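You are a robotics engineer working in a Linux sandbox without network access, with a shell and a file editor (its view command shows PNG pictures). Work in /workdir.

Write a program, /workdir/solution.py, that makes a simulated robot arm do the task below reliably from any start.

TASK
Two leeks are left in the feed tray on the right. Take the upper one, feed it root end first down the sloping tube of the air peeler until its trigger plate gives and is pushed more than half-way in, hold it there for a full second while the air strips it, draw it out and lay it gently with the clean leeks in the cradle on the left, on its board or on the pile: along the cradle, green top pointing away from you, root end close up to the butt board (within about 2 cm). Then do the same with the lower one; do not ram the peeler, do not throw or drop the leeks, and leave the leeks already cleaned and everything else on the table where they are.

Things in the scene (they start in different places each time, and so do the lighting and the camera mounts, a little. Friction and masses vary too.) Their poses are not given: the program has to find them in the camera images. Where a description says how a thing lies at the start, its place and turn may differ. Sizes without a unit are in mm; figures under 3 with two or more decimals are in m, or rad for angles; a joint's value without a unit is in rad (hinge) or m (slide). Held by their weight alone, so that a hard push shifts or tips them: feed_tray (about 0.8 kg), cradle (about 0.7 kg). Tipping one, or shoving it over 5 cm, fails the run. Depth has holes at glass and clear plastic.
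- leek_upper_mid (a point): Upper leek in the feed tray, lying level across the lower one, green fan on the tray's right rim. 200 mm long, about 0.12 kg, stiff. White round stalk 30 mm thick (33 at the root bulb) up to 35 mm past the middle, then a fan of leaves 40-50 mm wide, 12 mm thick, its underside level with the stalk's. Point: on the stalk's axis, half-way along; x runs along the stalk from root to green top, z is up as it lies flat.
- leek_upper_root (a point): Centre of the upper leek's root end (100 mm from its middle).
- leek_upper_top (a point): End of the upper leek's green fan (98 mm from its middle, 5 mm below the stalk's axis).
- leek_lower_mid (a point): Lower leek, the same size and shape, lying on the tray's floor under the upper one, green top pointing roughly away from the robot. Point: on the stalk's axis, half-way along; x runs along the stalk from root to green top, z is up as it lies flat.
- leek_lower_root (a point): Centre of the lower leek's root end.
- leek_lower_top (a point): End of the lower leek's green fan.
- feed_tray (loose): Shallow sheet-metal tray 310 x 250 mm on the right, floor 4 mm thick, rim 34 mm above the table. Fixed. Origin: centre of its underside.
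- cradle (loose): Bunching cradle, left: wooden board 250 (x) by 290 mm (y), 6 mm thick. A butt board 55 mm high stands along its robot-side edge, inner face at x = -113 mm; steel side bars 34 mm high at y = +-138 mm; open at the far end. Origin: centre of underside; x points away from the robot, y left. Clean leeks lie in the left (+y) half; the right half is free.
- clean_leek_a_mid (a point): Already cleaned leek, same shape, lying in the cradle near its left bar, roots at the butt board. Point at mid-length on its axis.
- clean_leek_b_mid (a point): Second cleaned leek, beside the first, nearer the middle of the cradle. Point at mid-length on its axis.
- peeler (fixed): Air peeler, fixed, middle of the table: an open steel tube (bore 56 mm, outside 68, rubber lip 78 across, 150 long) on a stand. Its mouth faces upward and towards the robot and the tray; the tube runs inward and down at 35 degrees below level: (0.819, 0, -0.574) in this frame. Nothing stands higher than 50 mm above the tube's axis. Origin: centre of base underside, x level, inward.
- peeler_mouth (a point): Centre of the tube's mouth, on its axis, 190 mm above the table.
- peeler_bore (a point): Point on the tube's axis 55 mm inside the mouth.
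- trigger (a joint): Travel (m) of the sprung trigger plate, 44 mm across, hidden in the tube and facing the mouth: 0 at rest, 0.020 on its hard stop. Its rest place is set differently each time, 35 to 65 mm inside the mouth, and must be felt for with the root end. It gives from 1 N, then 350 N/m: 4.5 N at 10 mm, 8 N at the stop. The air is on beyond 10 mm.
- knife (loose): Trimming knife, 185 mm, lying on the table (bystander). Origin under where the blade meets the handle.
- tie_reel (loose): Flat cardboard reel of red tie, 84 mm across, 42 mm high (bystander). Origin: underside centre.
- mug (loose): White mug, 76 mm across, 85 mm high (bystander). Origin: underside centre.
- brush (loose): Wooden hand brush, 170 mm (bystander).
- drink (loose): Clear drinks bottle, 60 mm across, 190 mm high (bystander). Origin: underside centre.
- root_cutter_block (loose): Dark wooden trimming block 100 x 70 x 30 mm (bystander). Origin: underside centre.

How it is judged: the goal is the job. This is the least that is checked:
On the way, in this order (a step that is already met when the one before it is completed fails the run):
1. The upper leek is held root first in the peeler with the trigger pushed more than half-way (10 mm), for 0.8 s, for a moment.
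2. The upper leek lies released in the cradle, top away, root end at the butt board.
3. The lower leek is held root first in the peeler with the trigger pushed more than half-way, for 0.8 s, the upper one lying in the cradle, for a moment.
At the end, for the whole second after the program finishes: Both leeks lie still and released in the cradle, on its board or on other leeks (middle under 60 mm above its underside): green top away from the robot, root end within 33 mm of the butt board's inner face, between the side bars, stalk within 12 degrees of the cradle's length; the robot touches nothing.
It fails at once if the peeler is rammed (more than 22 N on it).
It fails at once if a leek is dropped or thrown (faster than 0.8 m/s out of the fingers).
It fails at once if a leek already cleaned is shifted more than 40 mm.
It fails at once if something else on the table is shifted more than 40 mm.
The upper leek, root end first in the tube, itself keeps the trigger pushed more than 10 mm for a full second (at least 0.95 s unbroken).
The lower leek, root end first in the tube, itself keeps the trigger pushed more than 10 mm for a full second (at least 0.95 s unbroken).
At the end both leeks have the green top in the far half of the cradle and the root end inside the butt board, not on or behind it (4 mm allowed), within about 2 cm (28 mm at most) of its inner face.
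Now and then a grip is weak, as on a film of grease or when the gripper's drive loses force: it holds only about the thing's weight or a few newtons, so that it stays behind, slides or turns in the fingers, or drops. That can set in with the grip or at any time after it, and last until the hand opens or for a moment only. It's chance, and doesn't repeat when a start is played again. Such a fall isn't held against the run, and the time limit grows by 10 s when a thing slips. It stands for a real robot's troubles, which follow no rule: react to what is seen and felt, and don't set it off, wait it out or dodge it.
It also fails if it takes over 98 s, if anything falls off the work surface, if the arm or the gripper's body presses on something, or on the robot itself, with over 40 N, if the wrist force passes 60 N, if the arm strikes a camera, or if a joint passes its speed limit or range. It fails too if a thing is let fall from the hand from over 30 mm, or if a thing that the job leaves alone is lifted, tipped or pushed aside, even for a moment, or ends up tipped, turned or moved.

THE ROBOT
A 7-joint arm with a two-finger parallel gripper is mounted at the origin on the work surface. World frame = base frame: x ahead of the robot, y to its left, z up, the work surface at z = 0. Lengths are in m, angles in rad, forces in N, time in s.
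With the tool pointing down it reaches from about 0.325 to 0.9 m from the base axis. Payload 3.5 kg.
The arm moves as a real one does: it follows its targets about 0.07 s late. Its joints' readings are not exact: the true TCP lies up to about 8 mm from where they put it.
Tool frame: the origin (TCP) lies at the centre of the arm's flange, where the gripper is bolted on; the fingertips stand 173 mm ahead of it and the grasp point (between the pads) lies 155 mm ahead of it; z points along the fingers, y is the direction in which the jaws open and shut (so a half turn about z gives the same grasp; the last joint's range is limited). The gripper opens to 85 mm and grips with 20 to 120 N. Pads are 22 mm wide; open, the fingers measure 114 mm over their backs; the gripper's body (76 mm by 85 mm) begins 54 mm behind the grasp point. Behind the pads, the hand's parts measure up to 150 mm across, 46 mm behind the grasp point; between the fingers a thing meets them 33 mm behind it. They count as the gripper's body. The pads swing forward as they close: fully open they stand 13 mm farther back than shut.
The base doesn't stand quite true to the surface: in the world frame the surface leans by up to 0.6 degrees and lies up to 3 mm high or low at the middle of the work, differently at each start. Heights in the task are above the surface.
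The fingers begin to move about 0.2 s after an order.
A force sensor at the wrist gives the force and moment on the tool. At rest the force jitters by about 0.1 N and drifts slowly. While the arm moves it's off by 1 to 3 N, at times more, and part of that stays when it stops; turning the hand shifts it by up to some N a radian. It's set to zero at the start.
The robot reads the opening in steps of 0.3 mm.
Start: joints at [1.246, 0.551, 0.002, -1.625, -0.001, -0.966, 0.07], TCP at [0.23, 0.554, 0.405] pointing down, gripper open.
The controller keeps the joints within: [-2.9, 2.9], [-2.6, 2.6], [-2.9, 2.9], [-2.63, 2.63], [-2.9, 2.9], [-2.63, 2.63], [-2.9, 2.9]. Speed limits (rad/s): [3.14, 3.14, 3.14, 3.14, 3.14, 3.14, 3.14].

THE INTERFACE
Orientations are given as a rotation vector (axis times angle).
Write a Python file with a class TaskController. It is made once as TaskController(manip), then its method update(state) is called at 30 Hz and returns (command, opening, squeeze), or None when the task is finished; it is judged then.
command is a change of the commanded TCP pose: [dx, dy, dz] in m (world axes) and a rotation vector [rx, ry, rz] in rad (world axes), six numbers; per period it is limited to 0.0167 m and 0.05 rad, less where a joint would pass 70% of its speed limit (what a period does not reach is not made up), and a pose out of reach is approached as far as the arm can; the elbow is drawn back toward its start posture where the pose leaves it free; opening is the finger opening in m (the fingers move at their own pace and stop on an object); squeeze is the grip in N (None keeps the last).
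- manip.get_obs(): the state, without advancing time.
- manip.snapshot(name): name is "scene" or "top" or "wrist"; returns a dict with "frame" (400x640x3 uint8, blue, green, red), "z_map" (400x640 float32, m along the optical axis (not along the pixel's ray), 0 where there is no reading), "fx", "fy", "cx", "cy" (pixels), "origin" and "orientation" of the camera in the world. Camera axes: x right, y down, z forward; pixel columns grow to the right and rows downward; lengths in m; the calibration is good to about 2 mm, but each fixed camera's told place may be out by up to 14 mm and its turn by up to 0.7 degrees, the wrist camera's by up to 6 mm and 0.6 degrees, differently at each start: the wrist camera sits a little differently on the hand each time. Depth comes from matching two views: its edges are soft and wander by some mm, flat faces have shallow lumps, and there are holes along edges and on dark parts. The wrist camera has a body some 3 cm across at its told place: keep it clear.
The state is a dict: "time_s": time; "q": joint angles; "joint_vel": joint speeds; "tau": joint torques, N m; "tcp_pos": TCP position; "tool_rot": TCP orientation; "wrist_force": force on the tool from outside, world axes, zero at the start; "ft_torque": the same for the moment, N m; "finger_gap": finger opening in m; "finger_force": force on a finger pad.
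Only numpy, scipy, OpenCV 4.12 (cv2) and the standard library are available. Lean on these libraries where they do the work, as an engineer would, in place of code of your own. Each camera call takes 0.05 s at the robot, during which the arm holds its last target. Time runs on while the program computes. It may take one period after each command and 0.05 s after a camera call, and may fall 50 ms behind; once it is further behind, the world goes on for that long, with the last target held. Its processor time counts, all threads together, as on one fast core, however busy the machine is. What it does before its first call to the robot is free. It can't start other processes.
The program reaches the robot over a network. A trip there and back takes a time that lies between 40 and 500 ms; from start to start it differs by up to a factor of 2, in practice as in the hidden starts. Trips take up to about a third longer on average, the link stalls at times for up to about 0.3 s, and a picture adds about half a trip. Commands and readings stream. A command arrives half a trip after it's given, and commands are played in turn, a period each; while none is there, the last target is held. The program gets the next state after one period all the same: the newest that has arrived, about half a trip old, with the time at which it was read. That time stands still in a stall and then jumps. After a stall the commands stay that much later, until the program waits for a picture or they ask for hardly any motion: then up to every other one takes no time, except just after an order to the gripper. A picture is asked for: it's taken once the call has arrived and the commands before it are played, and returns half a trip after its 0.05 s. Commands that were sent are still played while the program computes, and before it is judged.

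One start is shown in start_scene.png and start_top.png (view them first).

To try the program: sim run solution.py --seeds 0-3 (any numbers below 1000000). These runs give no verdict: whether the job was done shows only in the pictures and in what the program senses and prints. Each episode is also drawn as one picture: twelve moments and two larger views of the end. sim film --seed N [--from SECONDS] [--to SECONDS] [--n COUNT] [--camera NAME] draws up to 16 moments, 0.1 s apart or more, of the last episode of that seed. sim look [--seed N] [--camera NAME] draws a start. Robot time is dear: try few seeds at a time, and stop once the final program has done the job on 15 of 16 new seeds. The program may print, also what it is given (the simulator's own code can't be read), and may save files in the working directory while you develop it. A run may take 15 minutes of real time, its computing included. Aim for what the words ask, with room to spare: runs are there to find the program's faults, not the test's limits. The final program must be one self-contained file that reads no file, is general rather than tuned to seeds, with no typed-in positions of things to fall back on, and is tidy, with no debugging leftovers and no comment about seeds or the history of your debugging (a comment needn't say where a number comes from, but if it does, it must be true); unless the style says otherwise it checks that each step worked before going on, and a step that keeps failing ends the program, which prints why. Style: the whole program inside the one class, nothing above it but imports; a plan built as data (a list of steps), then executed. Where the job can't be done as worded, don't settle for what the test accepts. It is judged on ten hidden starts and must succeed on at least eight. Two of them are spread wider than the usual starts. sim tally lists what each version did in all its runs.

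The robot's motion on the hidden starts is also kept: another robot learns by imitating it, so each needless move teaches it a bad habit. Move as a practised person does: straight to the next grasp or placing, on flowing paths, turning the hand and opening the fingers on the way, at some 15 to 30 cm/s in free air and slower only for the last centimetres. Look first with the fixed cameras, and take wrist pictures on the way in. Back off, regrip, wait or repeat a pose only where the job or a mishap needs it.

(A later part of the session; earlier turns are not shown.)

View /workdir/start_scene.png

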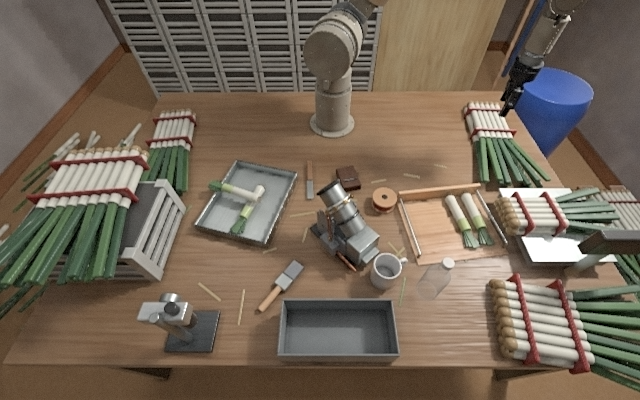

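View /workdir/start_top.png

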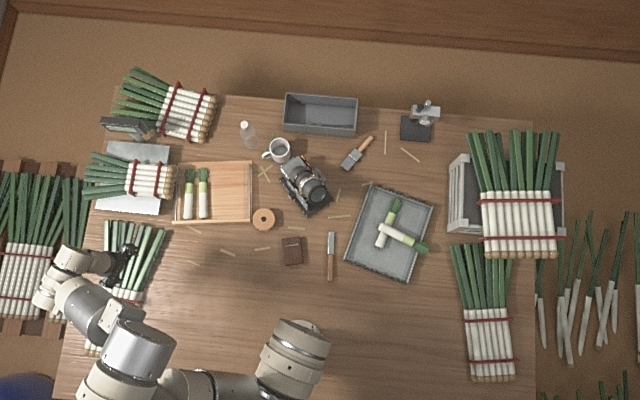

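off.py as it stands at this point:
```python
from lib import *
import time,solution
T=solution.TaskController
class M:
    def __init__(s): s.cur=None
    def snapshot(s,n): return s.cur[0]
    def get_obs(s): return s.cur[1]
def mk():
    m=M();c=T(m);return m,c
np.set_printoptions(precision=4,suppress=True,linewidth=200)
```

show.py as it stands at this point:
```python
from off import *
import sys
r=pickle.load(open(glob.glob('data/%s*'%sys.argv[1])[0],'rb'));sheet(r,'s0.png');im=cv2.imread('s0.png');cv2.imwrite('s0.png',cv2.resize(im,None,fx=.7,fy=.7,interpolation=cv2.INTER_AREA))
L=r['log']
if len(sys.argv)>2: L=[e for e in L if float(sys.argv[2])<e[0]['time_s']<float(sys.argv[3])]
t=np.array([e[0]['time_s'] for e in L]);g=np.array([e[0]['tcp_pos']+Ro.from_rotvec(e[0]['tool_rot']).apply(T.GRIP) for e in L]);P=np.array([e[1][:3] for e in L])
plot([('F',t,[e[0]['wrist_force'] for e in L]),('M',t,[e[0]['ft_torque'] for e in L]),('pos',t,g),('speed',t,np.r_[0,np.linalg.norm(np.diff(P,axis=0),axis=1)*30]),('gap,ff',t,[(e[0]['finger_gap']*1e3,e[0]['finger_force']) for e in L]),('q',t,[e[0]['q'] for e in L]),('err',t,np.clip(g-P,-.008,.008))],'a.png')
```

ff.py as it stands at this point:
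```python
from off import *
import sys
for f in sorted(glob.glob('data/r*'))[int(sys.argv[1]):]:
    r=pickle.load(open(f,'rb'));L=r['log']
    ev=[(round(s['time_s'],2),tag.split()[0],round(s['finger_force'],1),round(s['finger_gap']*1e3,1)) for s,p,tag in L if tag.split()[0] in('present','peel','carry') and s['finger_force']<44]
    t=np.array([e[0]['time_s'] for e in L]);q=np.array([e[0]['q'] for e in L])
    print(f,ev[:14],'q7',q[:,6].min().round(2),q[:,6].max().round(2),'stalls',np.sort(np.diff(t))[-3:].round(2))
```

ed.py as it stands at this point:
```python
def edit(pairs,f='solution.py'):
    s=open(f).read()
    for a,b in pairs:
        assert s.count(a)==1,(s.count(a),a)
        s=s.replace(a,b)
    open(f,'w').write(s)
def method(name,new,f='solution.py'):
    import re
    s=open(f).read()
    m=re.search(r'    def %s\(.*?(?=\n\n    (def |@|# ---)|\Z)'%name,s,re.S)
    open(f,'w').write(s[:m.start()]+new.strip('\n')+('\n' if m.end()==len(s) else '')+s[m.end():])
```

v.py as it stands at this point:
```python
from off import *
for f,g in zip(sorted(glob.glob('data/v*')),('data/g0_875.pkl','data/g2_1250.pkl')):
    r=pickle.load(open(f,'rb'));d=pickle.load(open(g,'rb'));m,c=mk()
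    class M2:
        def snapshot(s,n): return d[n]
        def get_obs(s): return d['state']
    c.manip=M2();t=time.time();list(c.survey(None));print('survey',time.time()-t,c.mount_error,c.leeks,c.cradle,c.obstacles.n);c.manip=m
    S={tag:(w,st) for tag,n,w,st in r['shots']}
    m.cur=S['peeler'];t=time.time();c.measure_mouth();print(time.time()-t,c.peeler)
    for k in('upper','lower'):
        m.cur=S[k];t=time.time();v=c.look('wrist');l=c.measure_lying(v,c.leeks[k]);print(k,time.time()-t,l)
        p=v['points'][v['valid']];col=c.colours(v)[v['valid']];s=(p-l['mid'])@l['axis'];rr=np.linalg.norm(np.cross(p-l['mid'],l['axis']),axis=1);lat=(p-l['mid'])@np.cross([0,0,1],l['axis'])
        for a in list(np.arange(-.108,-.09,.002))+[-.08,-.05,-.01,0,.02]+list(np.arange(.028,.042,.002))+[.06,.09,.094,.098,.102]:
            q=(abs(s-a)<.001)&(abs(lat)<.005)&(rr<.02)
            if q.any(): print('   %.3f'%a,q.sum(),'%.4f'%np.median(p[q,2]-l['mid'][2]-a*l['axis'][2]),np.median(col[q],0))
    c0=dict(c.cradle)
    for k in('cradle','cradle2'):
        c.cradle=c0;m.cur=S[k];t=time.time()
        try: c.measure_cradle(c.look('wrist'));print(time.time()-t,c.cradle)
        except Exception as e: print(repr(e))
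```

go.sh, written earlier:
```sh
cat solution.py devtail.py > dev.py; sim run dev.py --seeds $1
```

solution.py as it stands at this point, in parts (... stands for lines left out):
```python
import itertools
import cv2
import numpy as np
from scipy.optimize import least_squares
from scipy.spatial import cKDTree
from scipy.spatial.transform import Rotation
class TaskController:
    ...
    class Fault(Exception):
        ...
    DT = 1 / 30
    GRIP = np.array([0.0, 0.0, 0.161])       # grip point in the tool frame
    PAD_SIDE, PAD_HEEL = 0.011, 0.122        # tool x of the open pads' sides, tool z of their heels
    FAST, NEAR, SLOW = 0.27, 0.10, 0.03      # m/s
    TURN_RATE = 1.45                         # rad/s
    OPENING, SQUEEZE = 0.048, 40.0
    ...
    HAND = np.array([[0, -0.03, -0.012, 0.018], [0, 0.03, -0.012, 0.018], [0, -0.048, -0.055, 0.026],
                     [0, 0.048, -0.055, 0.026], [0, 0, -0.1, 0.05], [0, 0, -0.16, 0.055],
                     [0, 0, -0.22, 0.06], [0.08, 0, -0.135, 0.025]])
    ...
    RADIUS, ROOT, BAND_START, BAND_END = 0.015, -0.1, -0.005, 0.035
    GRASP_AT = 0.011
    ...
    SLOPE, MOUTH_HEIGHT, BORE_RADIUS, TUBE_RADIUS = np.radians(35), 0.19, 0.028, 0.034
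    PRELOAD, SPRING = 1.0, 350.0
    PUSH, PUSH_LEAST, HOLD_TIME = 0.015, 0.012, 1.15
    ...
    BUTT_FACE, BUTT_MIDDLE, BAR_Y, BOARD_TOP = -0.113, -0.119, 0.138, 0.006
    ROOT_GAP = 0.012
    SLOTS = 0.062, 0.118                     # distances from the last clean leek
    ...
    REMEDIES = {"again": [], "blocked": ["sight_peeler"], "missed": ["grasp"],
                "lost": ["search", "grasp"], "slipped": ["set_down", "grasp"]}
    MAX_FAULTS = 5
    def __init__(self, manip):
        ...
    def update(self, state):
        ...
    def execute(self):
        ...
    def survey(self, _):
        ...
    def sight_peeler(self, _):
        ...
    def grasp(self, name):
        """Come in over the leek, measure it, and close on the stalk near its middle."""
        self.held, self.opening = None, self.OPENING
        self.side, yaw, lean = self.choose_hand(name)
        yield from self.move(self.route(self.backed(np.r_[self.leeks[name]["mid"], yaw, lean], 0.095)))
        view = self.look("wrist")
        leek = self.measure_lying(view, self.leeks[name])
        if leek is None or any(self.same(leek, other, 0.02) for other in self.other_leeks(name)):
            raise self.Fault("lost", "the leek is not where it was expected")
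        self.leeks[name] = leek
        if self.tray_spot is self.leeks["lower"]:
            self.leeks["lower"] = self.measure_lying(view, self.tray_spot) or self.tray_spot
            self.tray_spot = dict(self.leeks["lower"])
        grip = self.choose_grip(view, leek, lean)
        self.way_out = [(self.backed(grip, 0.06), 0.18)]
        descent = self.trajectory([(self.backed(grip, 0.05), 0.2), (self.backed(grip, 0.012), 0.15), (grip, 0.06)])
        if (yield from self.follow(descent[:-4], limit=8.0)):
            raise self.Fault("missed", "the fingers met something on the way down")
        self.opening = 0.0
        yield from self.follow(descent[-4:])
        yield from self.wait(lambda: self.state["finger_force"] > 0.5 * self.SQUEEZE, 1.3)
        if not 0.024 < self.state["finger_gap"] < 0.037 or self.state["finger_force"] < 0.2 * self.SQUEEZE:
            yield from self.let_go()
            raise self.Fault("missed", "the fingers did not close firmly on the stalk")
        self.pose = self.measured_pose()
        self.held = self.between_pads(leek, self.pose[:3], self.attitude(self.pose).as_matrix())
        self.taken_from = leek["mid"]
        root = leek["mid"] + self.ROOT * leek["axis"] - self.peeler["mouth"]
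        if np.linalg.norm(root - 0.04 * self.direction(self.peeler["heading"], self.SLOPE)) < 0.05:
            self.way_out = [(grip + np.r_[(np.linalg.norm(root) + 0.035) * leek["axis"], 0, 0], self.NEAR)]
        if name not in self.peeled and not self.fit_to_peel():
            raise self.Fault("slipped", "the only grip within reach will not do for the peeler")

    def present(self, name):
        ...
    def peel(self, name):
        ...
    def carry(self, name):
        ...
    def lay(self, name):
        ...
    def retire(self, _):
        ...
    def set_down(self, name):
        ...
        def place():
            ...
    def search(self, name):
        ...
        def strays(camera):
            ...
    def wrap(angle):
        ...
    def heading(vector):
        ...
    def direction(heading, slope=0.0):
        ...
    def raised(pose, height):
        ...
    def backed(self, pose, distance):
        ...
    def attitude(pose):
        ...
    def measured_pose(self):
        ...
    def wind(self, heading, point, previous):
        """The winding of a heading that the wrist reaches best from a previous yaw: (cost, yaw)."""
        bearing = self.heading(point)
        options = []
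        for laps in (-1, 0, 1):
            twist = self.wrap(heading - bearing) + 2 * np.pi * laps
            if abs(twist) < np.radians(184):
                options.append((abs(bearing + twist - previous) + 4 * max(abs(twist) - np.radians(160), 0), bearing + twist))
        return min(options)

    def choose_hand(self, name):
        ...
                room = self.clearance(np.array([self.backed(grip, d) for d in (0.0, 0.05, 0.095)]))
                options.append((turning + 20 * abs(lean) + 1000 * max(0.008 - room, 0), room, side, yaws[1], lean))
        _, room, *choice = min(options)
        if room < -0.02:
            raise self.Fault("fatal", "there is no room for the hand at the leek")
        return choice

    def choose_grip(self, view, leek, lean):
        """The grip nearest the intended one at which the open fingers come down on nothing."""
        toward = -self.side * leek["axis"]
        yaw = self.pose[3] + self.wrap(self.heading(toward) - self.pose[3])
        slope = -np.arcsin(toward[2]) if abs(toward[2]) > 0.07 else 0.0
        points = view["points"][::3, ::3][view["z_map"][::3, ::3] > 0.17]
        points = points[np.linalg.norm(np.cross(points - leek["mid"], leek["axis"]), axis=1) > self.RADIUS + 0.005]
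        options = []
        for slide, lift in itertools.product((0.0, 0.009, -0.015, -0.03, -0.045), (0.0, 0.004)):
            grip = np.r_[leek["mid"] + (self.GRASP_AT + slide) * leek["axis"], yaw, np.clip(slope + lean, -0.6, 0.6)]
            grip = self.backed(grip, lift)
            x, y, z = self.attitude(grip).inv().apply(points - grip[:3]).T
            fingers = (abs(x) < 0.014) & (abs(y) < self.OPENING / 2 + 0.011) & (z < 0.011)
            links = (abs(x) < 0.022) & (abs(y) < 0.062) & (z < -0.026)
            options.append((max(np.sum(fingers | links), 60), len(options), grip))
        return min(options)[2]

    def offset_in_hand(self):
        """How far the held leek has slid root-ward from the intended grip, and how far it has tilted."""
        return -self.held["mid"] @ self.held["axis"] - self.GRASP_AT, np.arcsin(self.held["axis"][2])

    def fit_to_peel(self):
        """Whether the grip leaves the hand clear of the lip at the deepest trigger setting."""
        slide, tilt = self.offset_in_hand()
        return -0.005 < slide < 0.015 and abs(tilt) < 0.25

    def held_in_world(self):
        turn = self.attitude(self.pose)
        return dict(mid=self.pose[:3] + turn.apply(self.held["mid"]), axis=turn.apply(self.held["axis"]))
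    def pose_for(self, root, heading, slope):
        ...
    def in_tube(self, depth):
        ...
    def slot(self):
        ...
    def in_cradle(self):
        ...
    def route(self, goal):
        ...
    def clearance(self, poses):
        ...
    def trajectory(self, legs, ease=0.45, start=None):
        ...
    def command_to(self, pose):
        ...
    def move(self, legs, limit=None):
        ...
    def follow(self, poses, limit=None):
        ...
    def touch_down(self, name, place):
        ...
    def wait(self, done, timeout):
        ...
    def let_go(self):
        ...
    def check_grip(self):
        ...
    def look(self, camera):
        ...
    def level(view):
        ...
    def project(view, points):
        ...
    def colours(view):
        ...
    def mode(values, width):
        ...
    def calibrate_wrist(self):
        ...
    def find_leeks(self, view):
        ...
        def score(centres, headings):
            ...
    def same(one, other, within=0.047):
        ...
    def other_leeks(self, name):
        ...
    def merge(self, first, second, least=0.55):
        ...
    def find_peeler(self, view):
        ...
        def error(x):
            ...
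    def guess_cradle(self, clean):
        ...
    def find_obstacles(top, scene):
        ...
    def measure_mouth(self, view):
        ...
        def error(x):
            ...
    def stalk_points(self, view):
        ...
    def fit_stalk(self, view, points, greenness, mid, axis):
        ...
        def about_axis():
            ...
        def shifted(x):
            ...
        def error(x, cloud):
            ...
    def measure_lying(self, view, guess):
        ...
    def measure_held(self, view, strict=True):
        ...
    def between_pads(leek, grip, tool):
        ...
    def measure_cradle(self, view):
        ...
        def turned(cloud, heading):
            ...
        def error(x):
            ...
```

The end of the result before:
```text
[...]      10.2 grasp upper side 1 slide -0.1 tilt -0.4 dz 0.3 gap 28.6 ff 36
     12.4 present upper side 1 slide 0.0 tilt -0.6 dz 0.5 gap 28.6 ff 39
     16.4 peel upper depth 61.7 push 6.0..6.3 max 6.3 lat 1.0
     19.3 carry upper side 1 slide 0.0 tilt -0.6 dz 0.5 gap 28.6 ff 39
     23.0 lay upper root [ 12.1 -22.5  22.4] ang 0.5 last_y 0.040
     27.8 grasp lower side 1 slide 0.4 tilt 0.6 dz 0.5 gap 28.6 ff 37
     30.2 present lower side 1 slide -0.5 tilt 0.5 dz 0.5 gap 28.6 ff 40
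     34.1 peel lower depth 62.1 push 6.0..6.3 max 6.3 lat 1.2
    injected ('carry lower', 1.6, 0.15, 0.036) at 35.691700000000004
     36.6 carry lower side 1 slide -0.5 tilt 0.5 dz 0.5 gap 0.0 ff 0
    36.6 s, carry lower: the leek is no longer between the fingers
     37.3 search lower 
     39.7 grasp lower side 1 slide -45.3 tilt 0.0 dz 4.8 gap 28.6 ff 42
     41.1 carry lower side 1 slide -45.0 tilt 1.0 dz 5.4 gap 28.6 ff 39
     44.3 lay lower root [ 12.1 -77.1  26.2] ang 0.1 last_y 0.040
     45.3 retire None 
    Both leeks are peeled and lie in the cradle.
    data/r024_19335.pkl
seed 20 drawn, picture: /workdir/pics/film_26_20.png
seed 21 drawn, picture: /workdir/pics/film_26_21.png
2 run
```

```bash
cd /workdir; python3 - <<'E'
from off import *
ims=[]
for n in('r023','r024'):
    r=pickle.load(open(glob.glob('data/%s*'%n)[0],'rb'))
    S=[s for s in r['shots'] if s[1]=='wrist' and s[3]['time_s']>(39 if n=='r023' else 36)]
    ims+=[s[2]['frame'] for s in S[:3]]
cv2.imwrite('s1.png',np.vstack([np.hstack(ims[:3]),np.hstack(ims[3:])]))
E
python3 show.py r023 20 46; python3 ff.py 11
```

View /workdir/s1.png

View /workdir/a.png

View /workdir/pics/film_26_20.png

```text
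data/r023_19336.pkl [(7.15, 'present', 39.4, 28.6), (7.19, 'present', 39.9, 28.6), (7.22, 'present', 39.8, 28.6), (7.25, 'present', 39.8, 28.6), (7.28, 'present', 39.8, 28.6), (7.32, 'present', 39.8, 28.6), (7.35, 'present', 39.7, 28.6), (7.39, 'present', 39.4, 28.6), (7.42, 'present', 39.5, 28.6), (7.45, 'present', 39.5, 28.6), (7.47, 'present', 39.5, 28.6), (7.52, 'present', 39.5, 28.6), (7.55, 'present', 39.5, 28.6), (7.58, 'present', 39.5, 28.6)] q7 -2.27 2.45 stalls [0.48 0.59 0.62]
data/r024_19335.pkl [(7.08, 'present', 36.8, 28.6), (7.11, 'present', 39.4, 28.6), (7.15, 'present', 39.8, 28.6), (7.18, 'present', 39.7, 28.6), (7.22, 'present', 39.6, 28.6), (7.24, 'present', 39.7, 28.6), (7.28, 'present', 39.6, 28.6), (7.32, 'present', 39.5, 28.6), (7.35, 'present', 12.9, 29.6), (7.38, 'present', 5.5, 29.9), (7.39, 'present', 5.2, 29.9), (7.39, 'present', 5.2, 29.9), (7.39, 'present', 5.2, 29.9), (7.52, 'present', 3.4, 29.9)] q7 -2.88 0.07 stalls [0.31 0.33 0.72]
```

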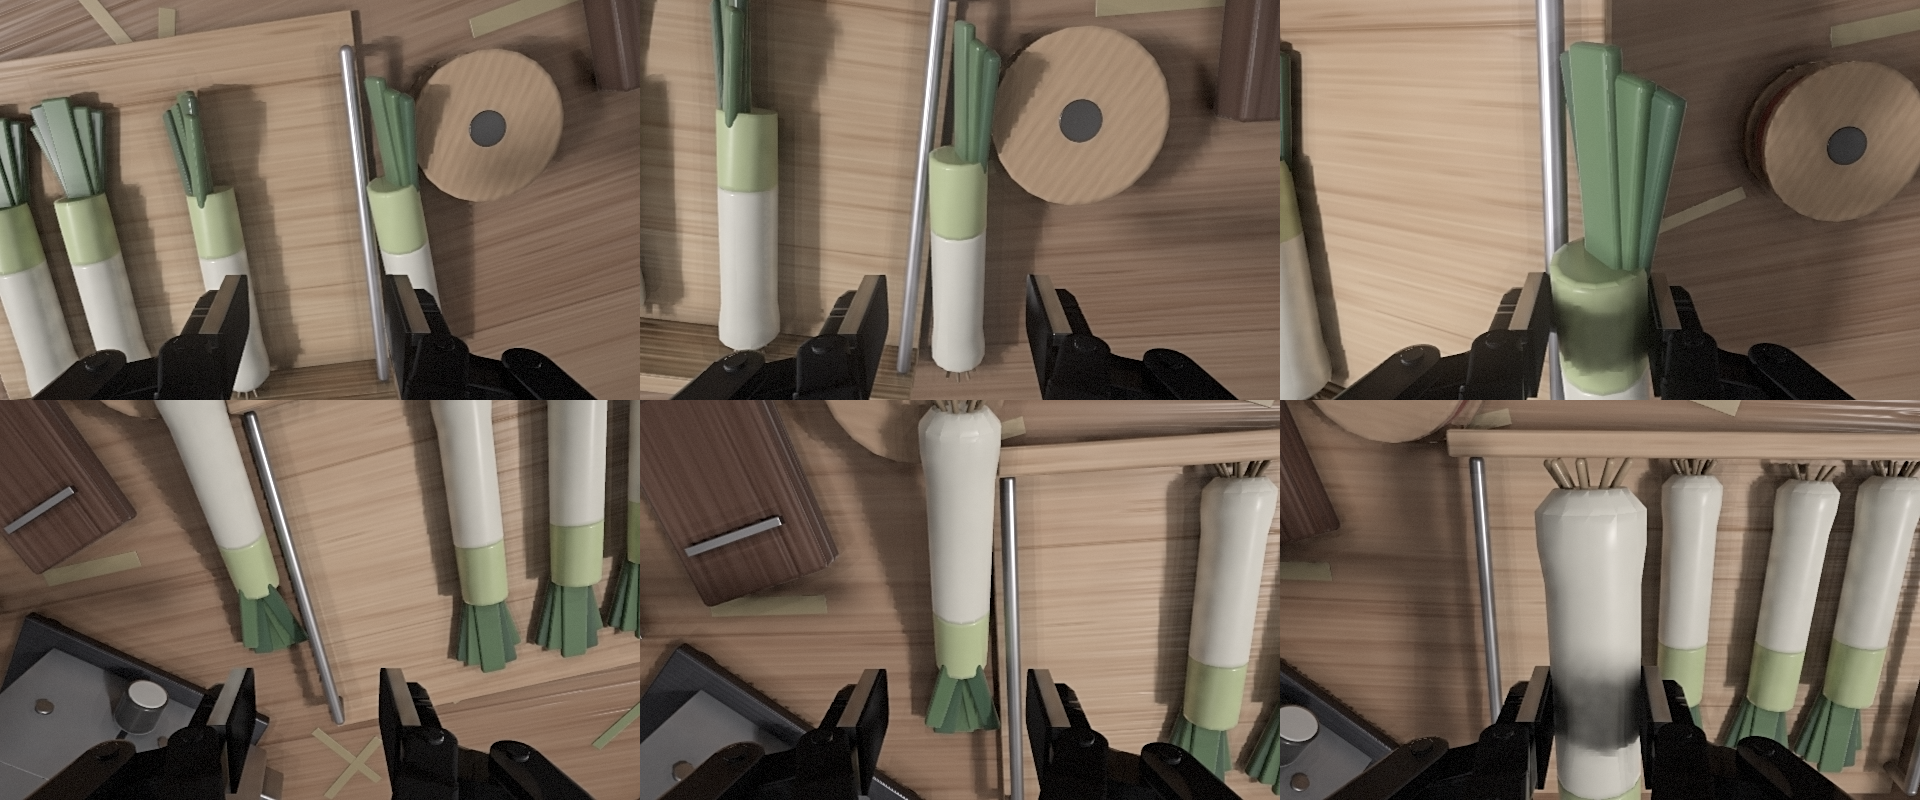

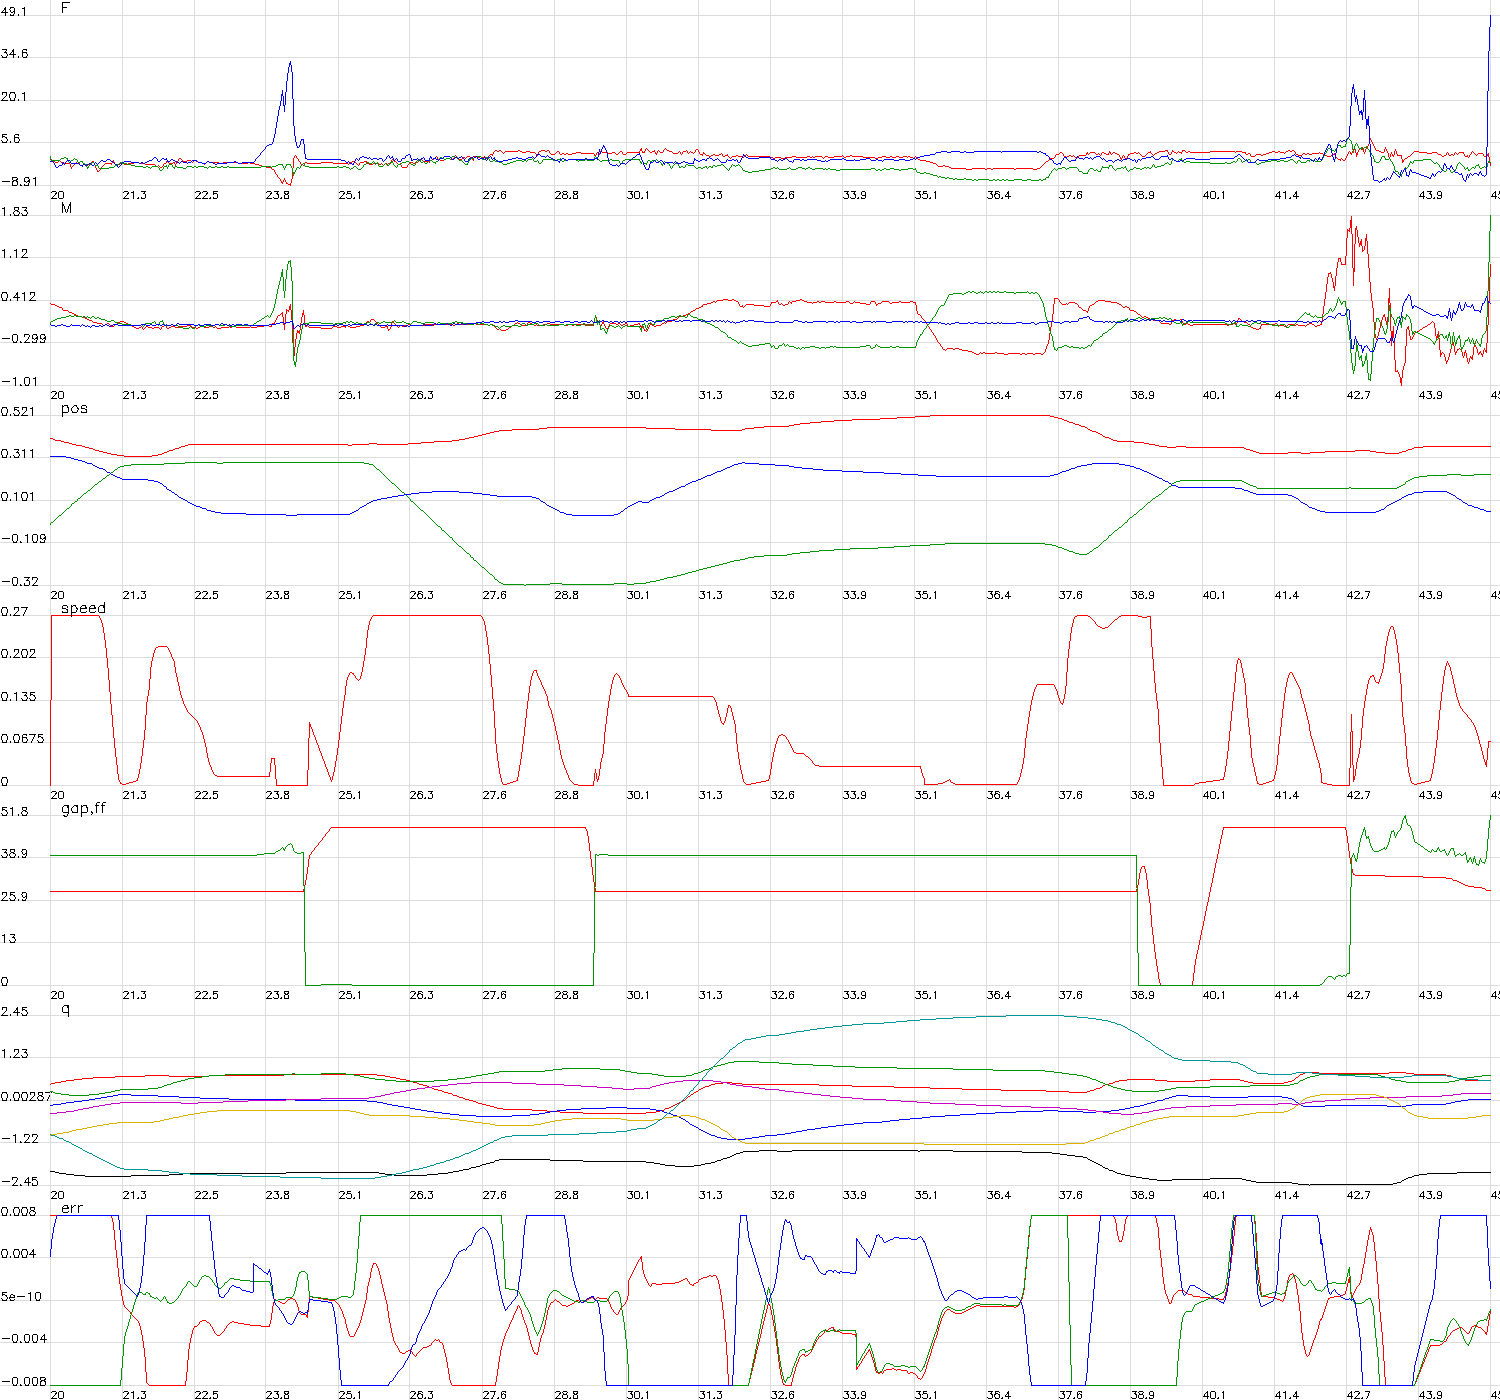

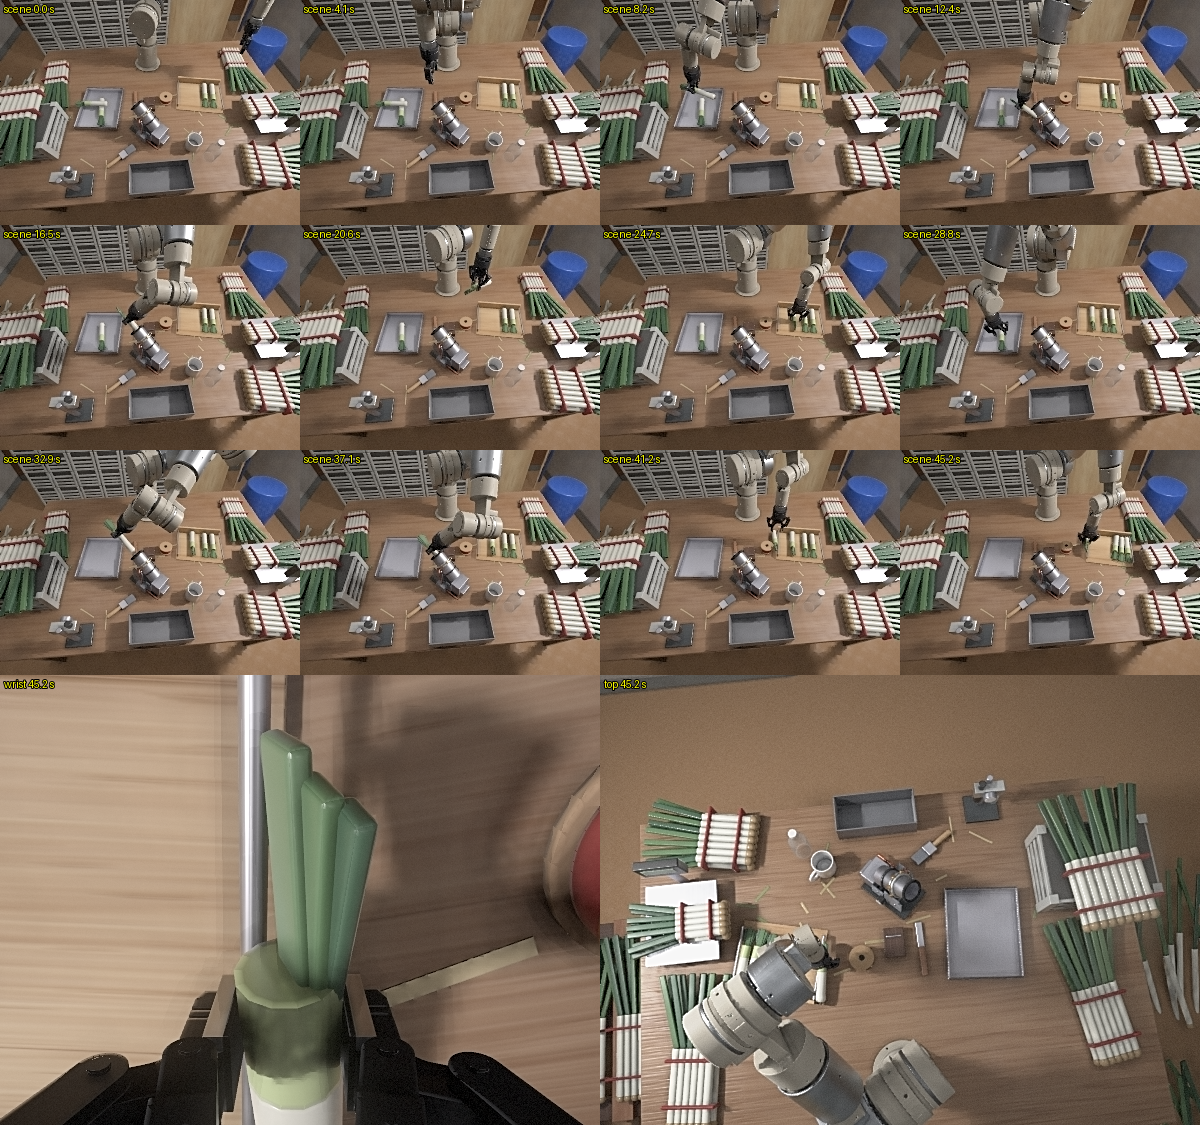

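```bash
cd /workdir; python3 - <<'E'
from ed import *
method('choose_grip','''
    def choose_grip(self, view, leek, lean):
        """The grip nearest the intended one at which the open fingers come down on nothing."""
        toward = -self.side * leek["axis"]
        yaw = self.pose[3] + self.wrap(self.heading(toward) - self.pose[3])
        slope = -np.arcsin(toward[2]) if abs(toward[2]) > 0.07 else 0.0
        intended = np.r_[leek["mid"] + self.GRASP_AT * leek["axis"], yaw, np.clip(slope + lean, -0.6, 0.6)]
        tool = self.attitude(intended).as_matrix()
        points = view["points"][::3, ::3][view["z_map"][::3, ::3] > 0.17]
        points = points[np.linalg.norm(np.cross(points - leek["mid"], leek["axis"]), axis=1) > self.RADIUS + 0.005]
        options = []
        for slide, lift, aside in itertools.product((0, 0.009, -0.015, -0.03, -0.045), (0, 0.004), (0, 0.007, -0.007)):
            grip = intended + np.r_[slide * leek["axis"] + tool @ (0, aside, -lift), 0, 0]
            x, y, z = ((points - grip[:3]) @ tool).T
            fingers = (abs(x) < 0.014) & (abs(y) < self.OPENING / 2 + np.where(z < -0.002, 0.015, 0.009)) & (z < 0.011)
            links = (abs(x) < 0.022) & (abs(y) < 0.062) & (z < -0.026)
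            options.append((np.sum(fingers | links), len(options), grip))
            if options[-1][0] < 60:          # a few stray points hang on every edge
                break
        in_the_way, _, grip = min(options)
        if in_the_way > 300:
            raise self.Fault("fatal", "there is no room for the fingers beside the leek")
        return grip
''')
edit([('if not 0.024 < self.state["finger_gap"] < 0.037 or','if abs(self.state["finger_gap"] - 2 * self.RADIUS + 0.001) > 0.003 or'),
('''        yield from self.wait(lambda: self.state["finger_force"] > 0.5 * self.SQUEEZE, 1.3)
''','''        yield from self.wait(lambda: self.state["finger_force"] > 0.5 * self.SQUEEZE and self.state["finger_gap"] < 0.032, 1.3)
'''),
('''                options.append((abs(bearing + twist - previous) + 4 * max(abs(twist) - np.radians(160), 0), bearing + twist))
''','''                strain = np.interp(np.degrees(abs(twist)), (160, 174, 184), (0, 1, 4))
                options.append((abs(bearing + twist - previous) + strain, bearing + twist))
'''),
])
E
cat > v.py <<'E'
from off import *
for f in sorted(glob.glob('data/r*'))[7:]:
    r=pickle.load(open(f,'rb'));m,c=mk();S=r['shots']
    m.cur=S[2][2:];c.calibrate_wrist()
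    for tag,n,w,st in S[3:]:
        if n=='wrist' and tag.startswith('grasp'):
            m.cur=(w,st);v=c.look('wrist');c.pose=c.measured_pose()
            for side in(1,-1):
                l=c.measure_lying(v,dict(mid=c.pose[:3]-(0,0,.095),axis=-side*c.direction(c.pose[3])))
                if l and abs((l['mid']-c.pose[:3])@l['axis'])<.025:
                    c.side=side;cnt=[];o=np.sum
                    def spy(a,*k,**kw): x=o(a,*k,**kw);cnt.append(int(x));return x
                    np.sum=spy
                    try: c.choose_grip(v,l,0)
                    except c.Fault as e: cnt.append('X')
                    np.sum=o;print(f,tag,st['time_s'],side,cnt)
E
python3 v.py; echo "[('peel upper',0.6,9,0.0298),('peel lower',2.2,0.15,0.036)]" > inj.txt; bash go.sh 22-23
```

```text
data/r019_9255.pkl grasp upper 5.95 1 [32]
data/r019_9255.pkl grasp lower 23.1167 1 [15]
data/r019_9255.pkl grasp lower 23.1167 -1 [19]
data/r020_9230.pkl grasp upper 5.5083 1 [18]
data/r020_9230.pkl grasp lower 23.0083 1 [5]
data/r020_9230.pkl grasp lower 23.0083 -1 [13]
data/r021_9304.pkl grasp upper 5.4833 1 [19]
data/r021_9304.pkl grasp lower 22.6583 1 [6]
data/r021_9304.pkl grasp lower 22.6583 -1 [10]
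data/r022_16025.pkl grasp upper 5.675 1 [23]
data/r022_16025.pkl grasp upper 11.3833 1 [8]
data/r022_16025.pkl grasp upper 11.3833 -1 [11]
data/r022_16025.pkl grasp lower 30.8 1 [162, 150, 177, 85, 100, 84, 155, 145, 166, 125, 119, 125, 157, 99, 178, 11]
data/r022_16025.pkl grasp lower 37.775 1 [25]
data/r023_19336.pkl grasp upper 5.725 1 [16]
data/r023_19336.pkl grasp upper 5.725 -1 [17]
data/r023_19336.pkl grasp upper 11.0167 -1 [19]
data/r023_19336.pkl grasp lower 28.1417 -1 [3]
data/r023_19336.pkl grasp lower 41.35 1 [129, 194, 73, 115, 177, 53]
data/r023_19336.pkl grasp lower 41.35 -1 [83, 114, 58]
data/r024_19335.pkl grasp upper 5.6333 1 [20]
data/r024_19335.pkl grasp upper 8.7917 1 [21]
data/r024_19335.pkl grasp lower 26.3667 1 [14]
seed 22: ran (51.55 s, 0.12 s of it while the program computed)
  peaks (forces smoothed over 0.04 s; joint_speed as a share of its limit): {'wrist_N': 7.07, 'joint_speed': 0.58}
  printed:
      7.7 grasp upper side 1 slide 0.7 tilt 0.4 dz 0.5 gap 28.6 ff 39
     10.1 present upper side 1 slide 0.0 tilt 0.2 dz 0.5 gap 28.6 ff 39
     14.3 peel upper depth 71.0 push 6.0..6.3 max 6.3 lat 0.6
     17.6 carry upper side 1 slide 0.0 tilt -0.2 dz 0.3 gap 29.9 ff 4
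    injected ('peel upper', 0.6, 9, 0.0298) at 10.35
     20.4 lay upper root [ 12.2 -25.7  22.9] ang 0.1 last_y 0.036
     25.5 grasp lower side -1 slide 0.2 tilt 0.5 dz 0.4 gap 28.6 ff 37
     28.6 present lower side -1 slide -0.8 tilt -9.0 dz 4.9 gap 28.3 ff 42
    injected ('peel lower', 2.2, 0.15, 0.036) at 30.55
     31.3 peel lower depth 57.8 push -0.2..1.1 max 1.1 lat 1.1
    31.3 s, peel lower: the leek is no longer between the fingers
     32.1 search lower 
     35.7 grasp lower side -1 slide -0.1 tilt 0.8 dz -0.4 gap 28.6 ff 39
     38.1 present lower side -1 slide 1.5 tilt 0.8 dz -0.4 gap 28.6 ff 39
     42.4 peel lower depth 70.8 push 6.0..6.3 max 6.3 lat 1.4
     45.8 carry lower side -1 slide 2.0 tilt 0.6 dz -0.3 gap 28.6 ff 39
     49.1 lay lower root [ 12.6 -84.9  25.6] ang 0.0 last_y 0.036
     50.1 retire None 
    Both leeks are peeled and lie in the cradle.
    data/r026_21395.pkl
seed 23: ran (2.99 s, 0.35 s of it while the program computed)
  peaks (forces smoothed over 0.04 s; joint_speed as a share of its limit): {'wrist_N': 0.17, 'joint_speed': 0.0}
  printed:
    1.6 s, survey : the fixed cameras do not show the leeks and the peeler
    Giving up: the fixed cameras do not show the leeks and the peeler
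    data/r025_21398.pkl
seed 22 drawn, picture: /workdir/pics/film_28_22.png
seed 23 drawn, picture: /workdir/pics/film_28_23.png
2 run
```

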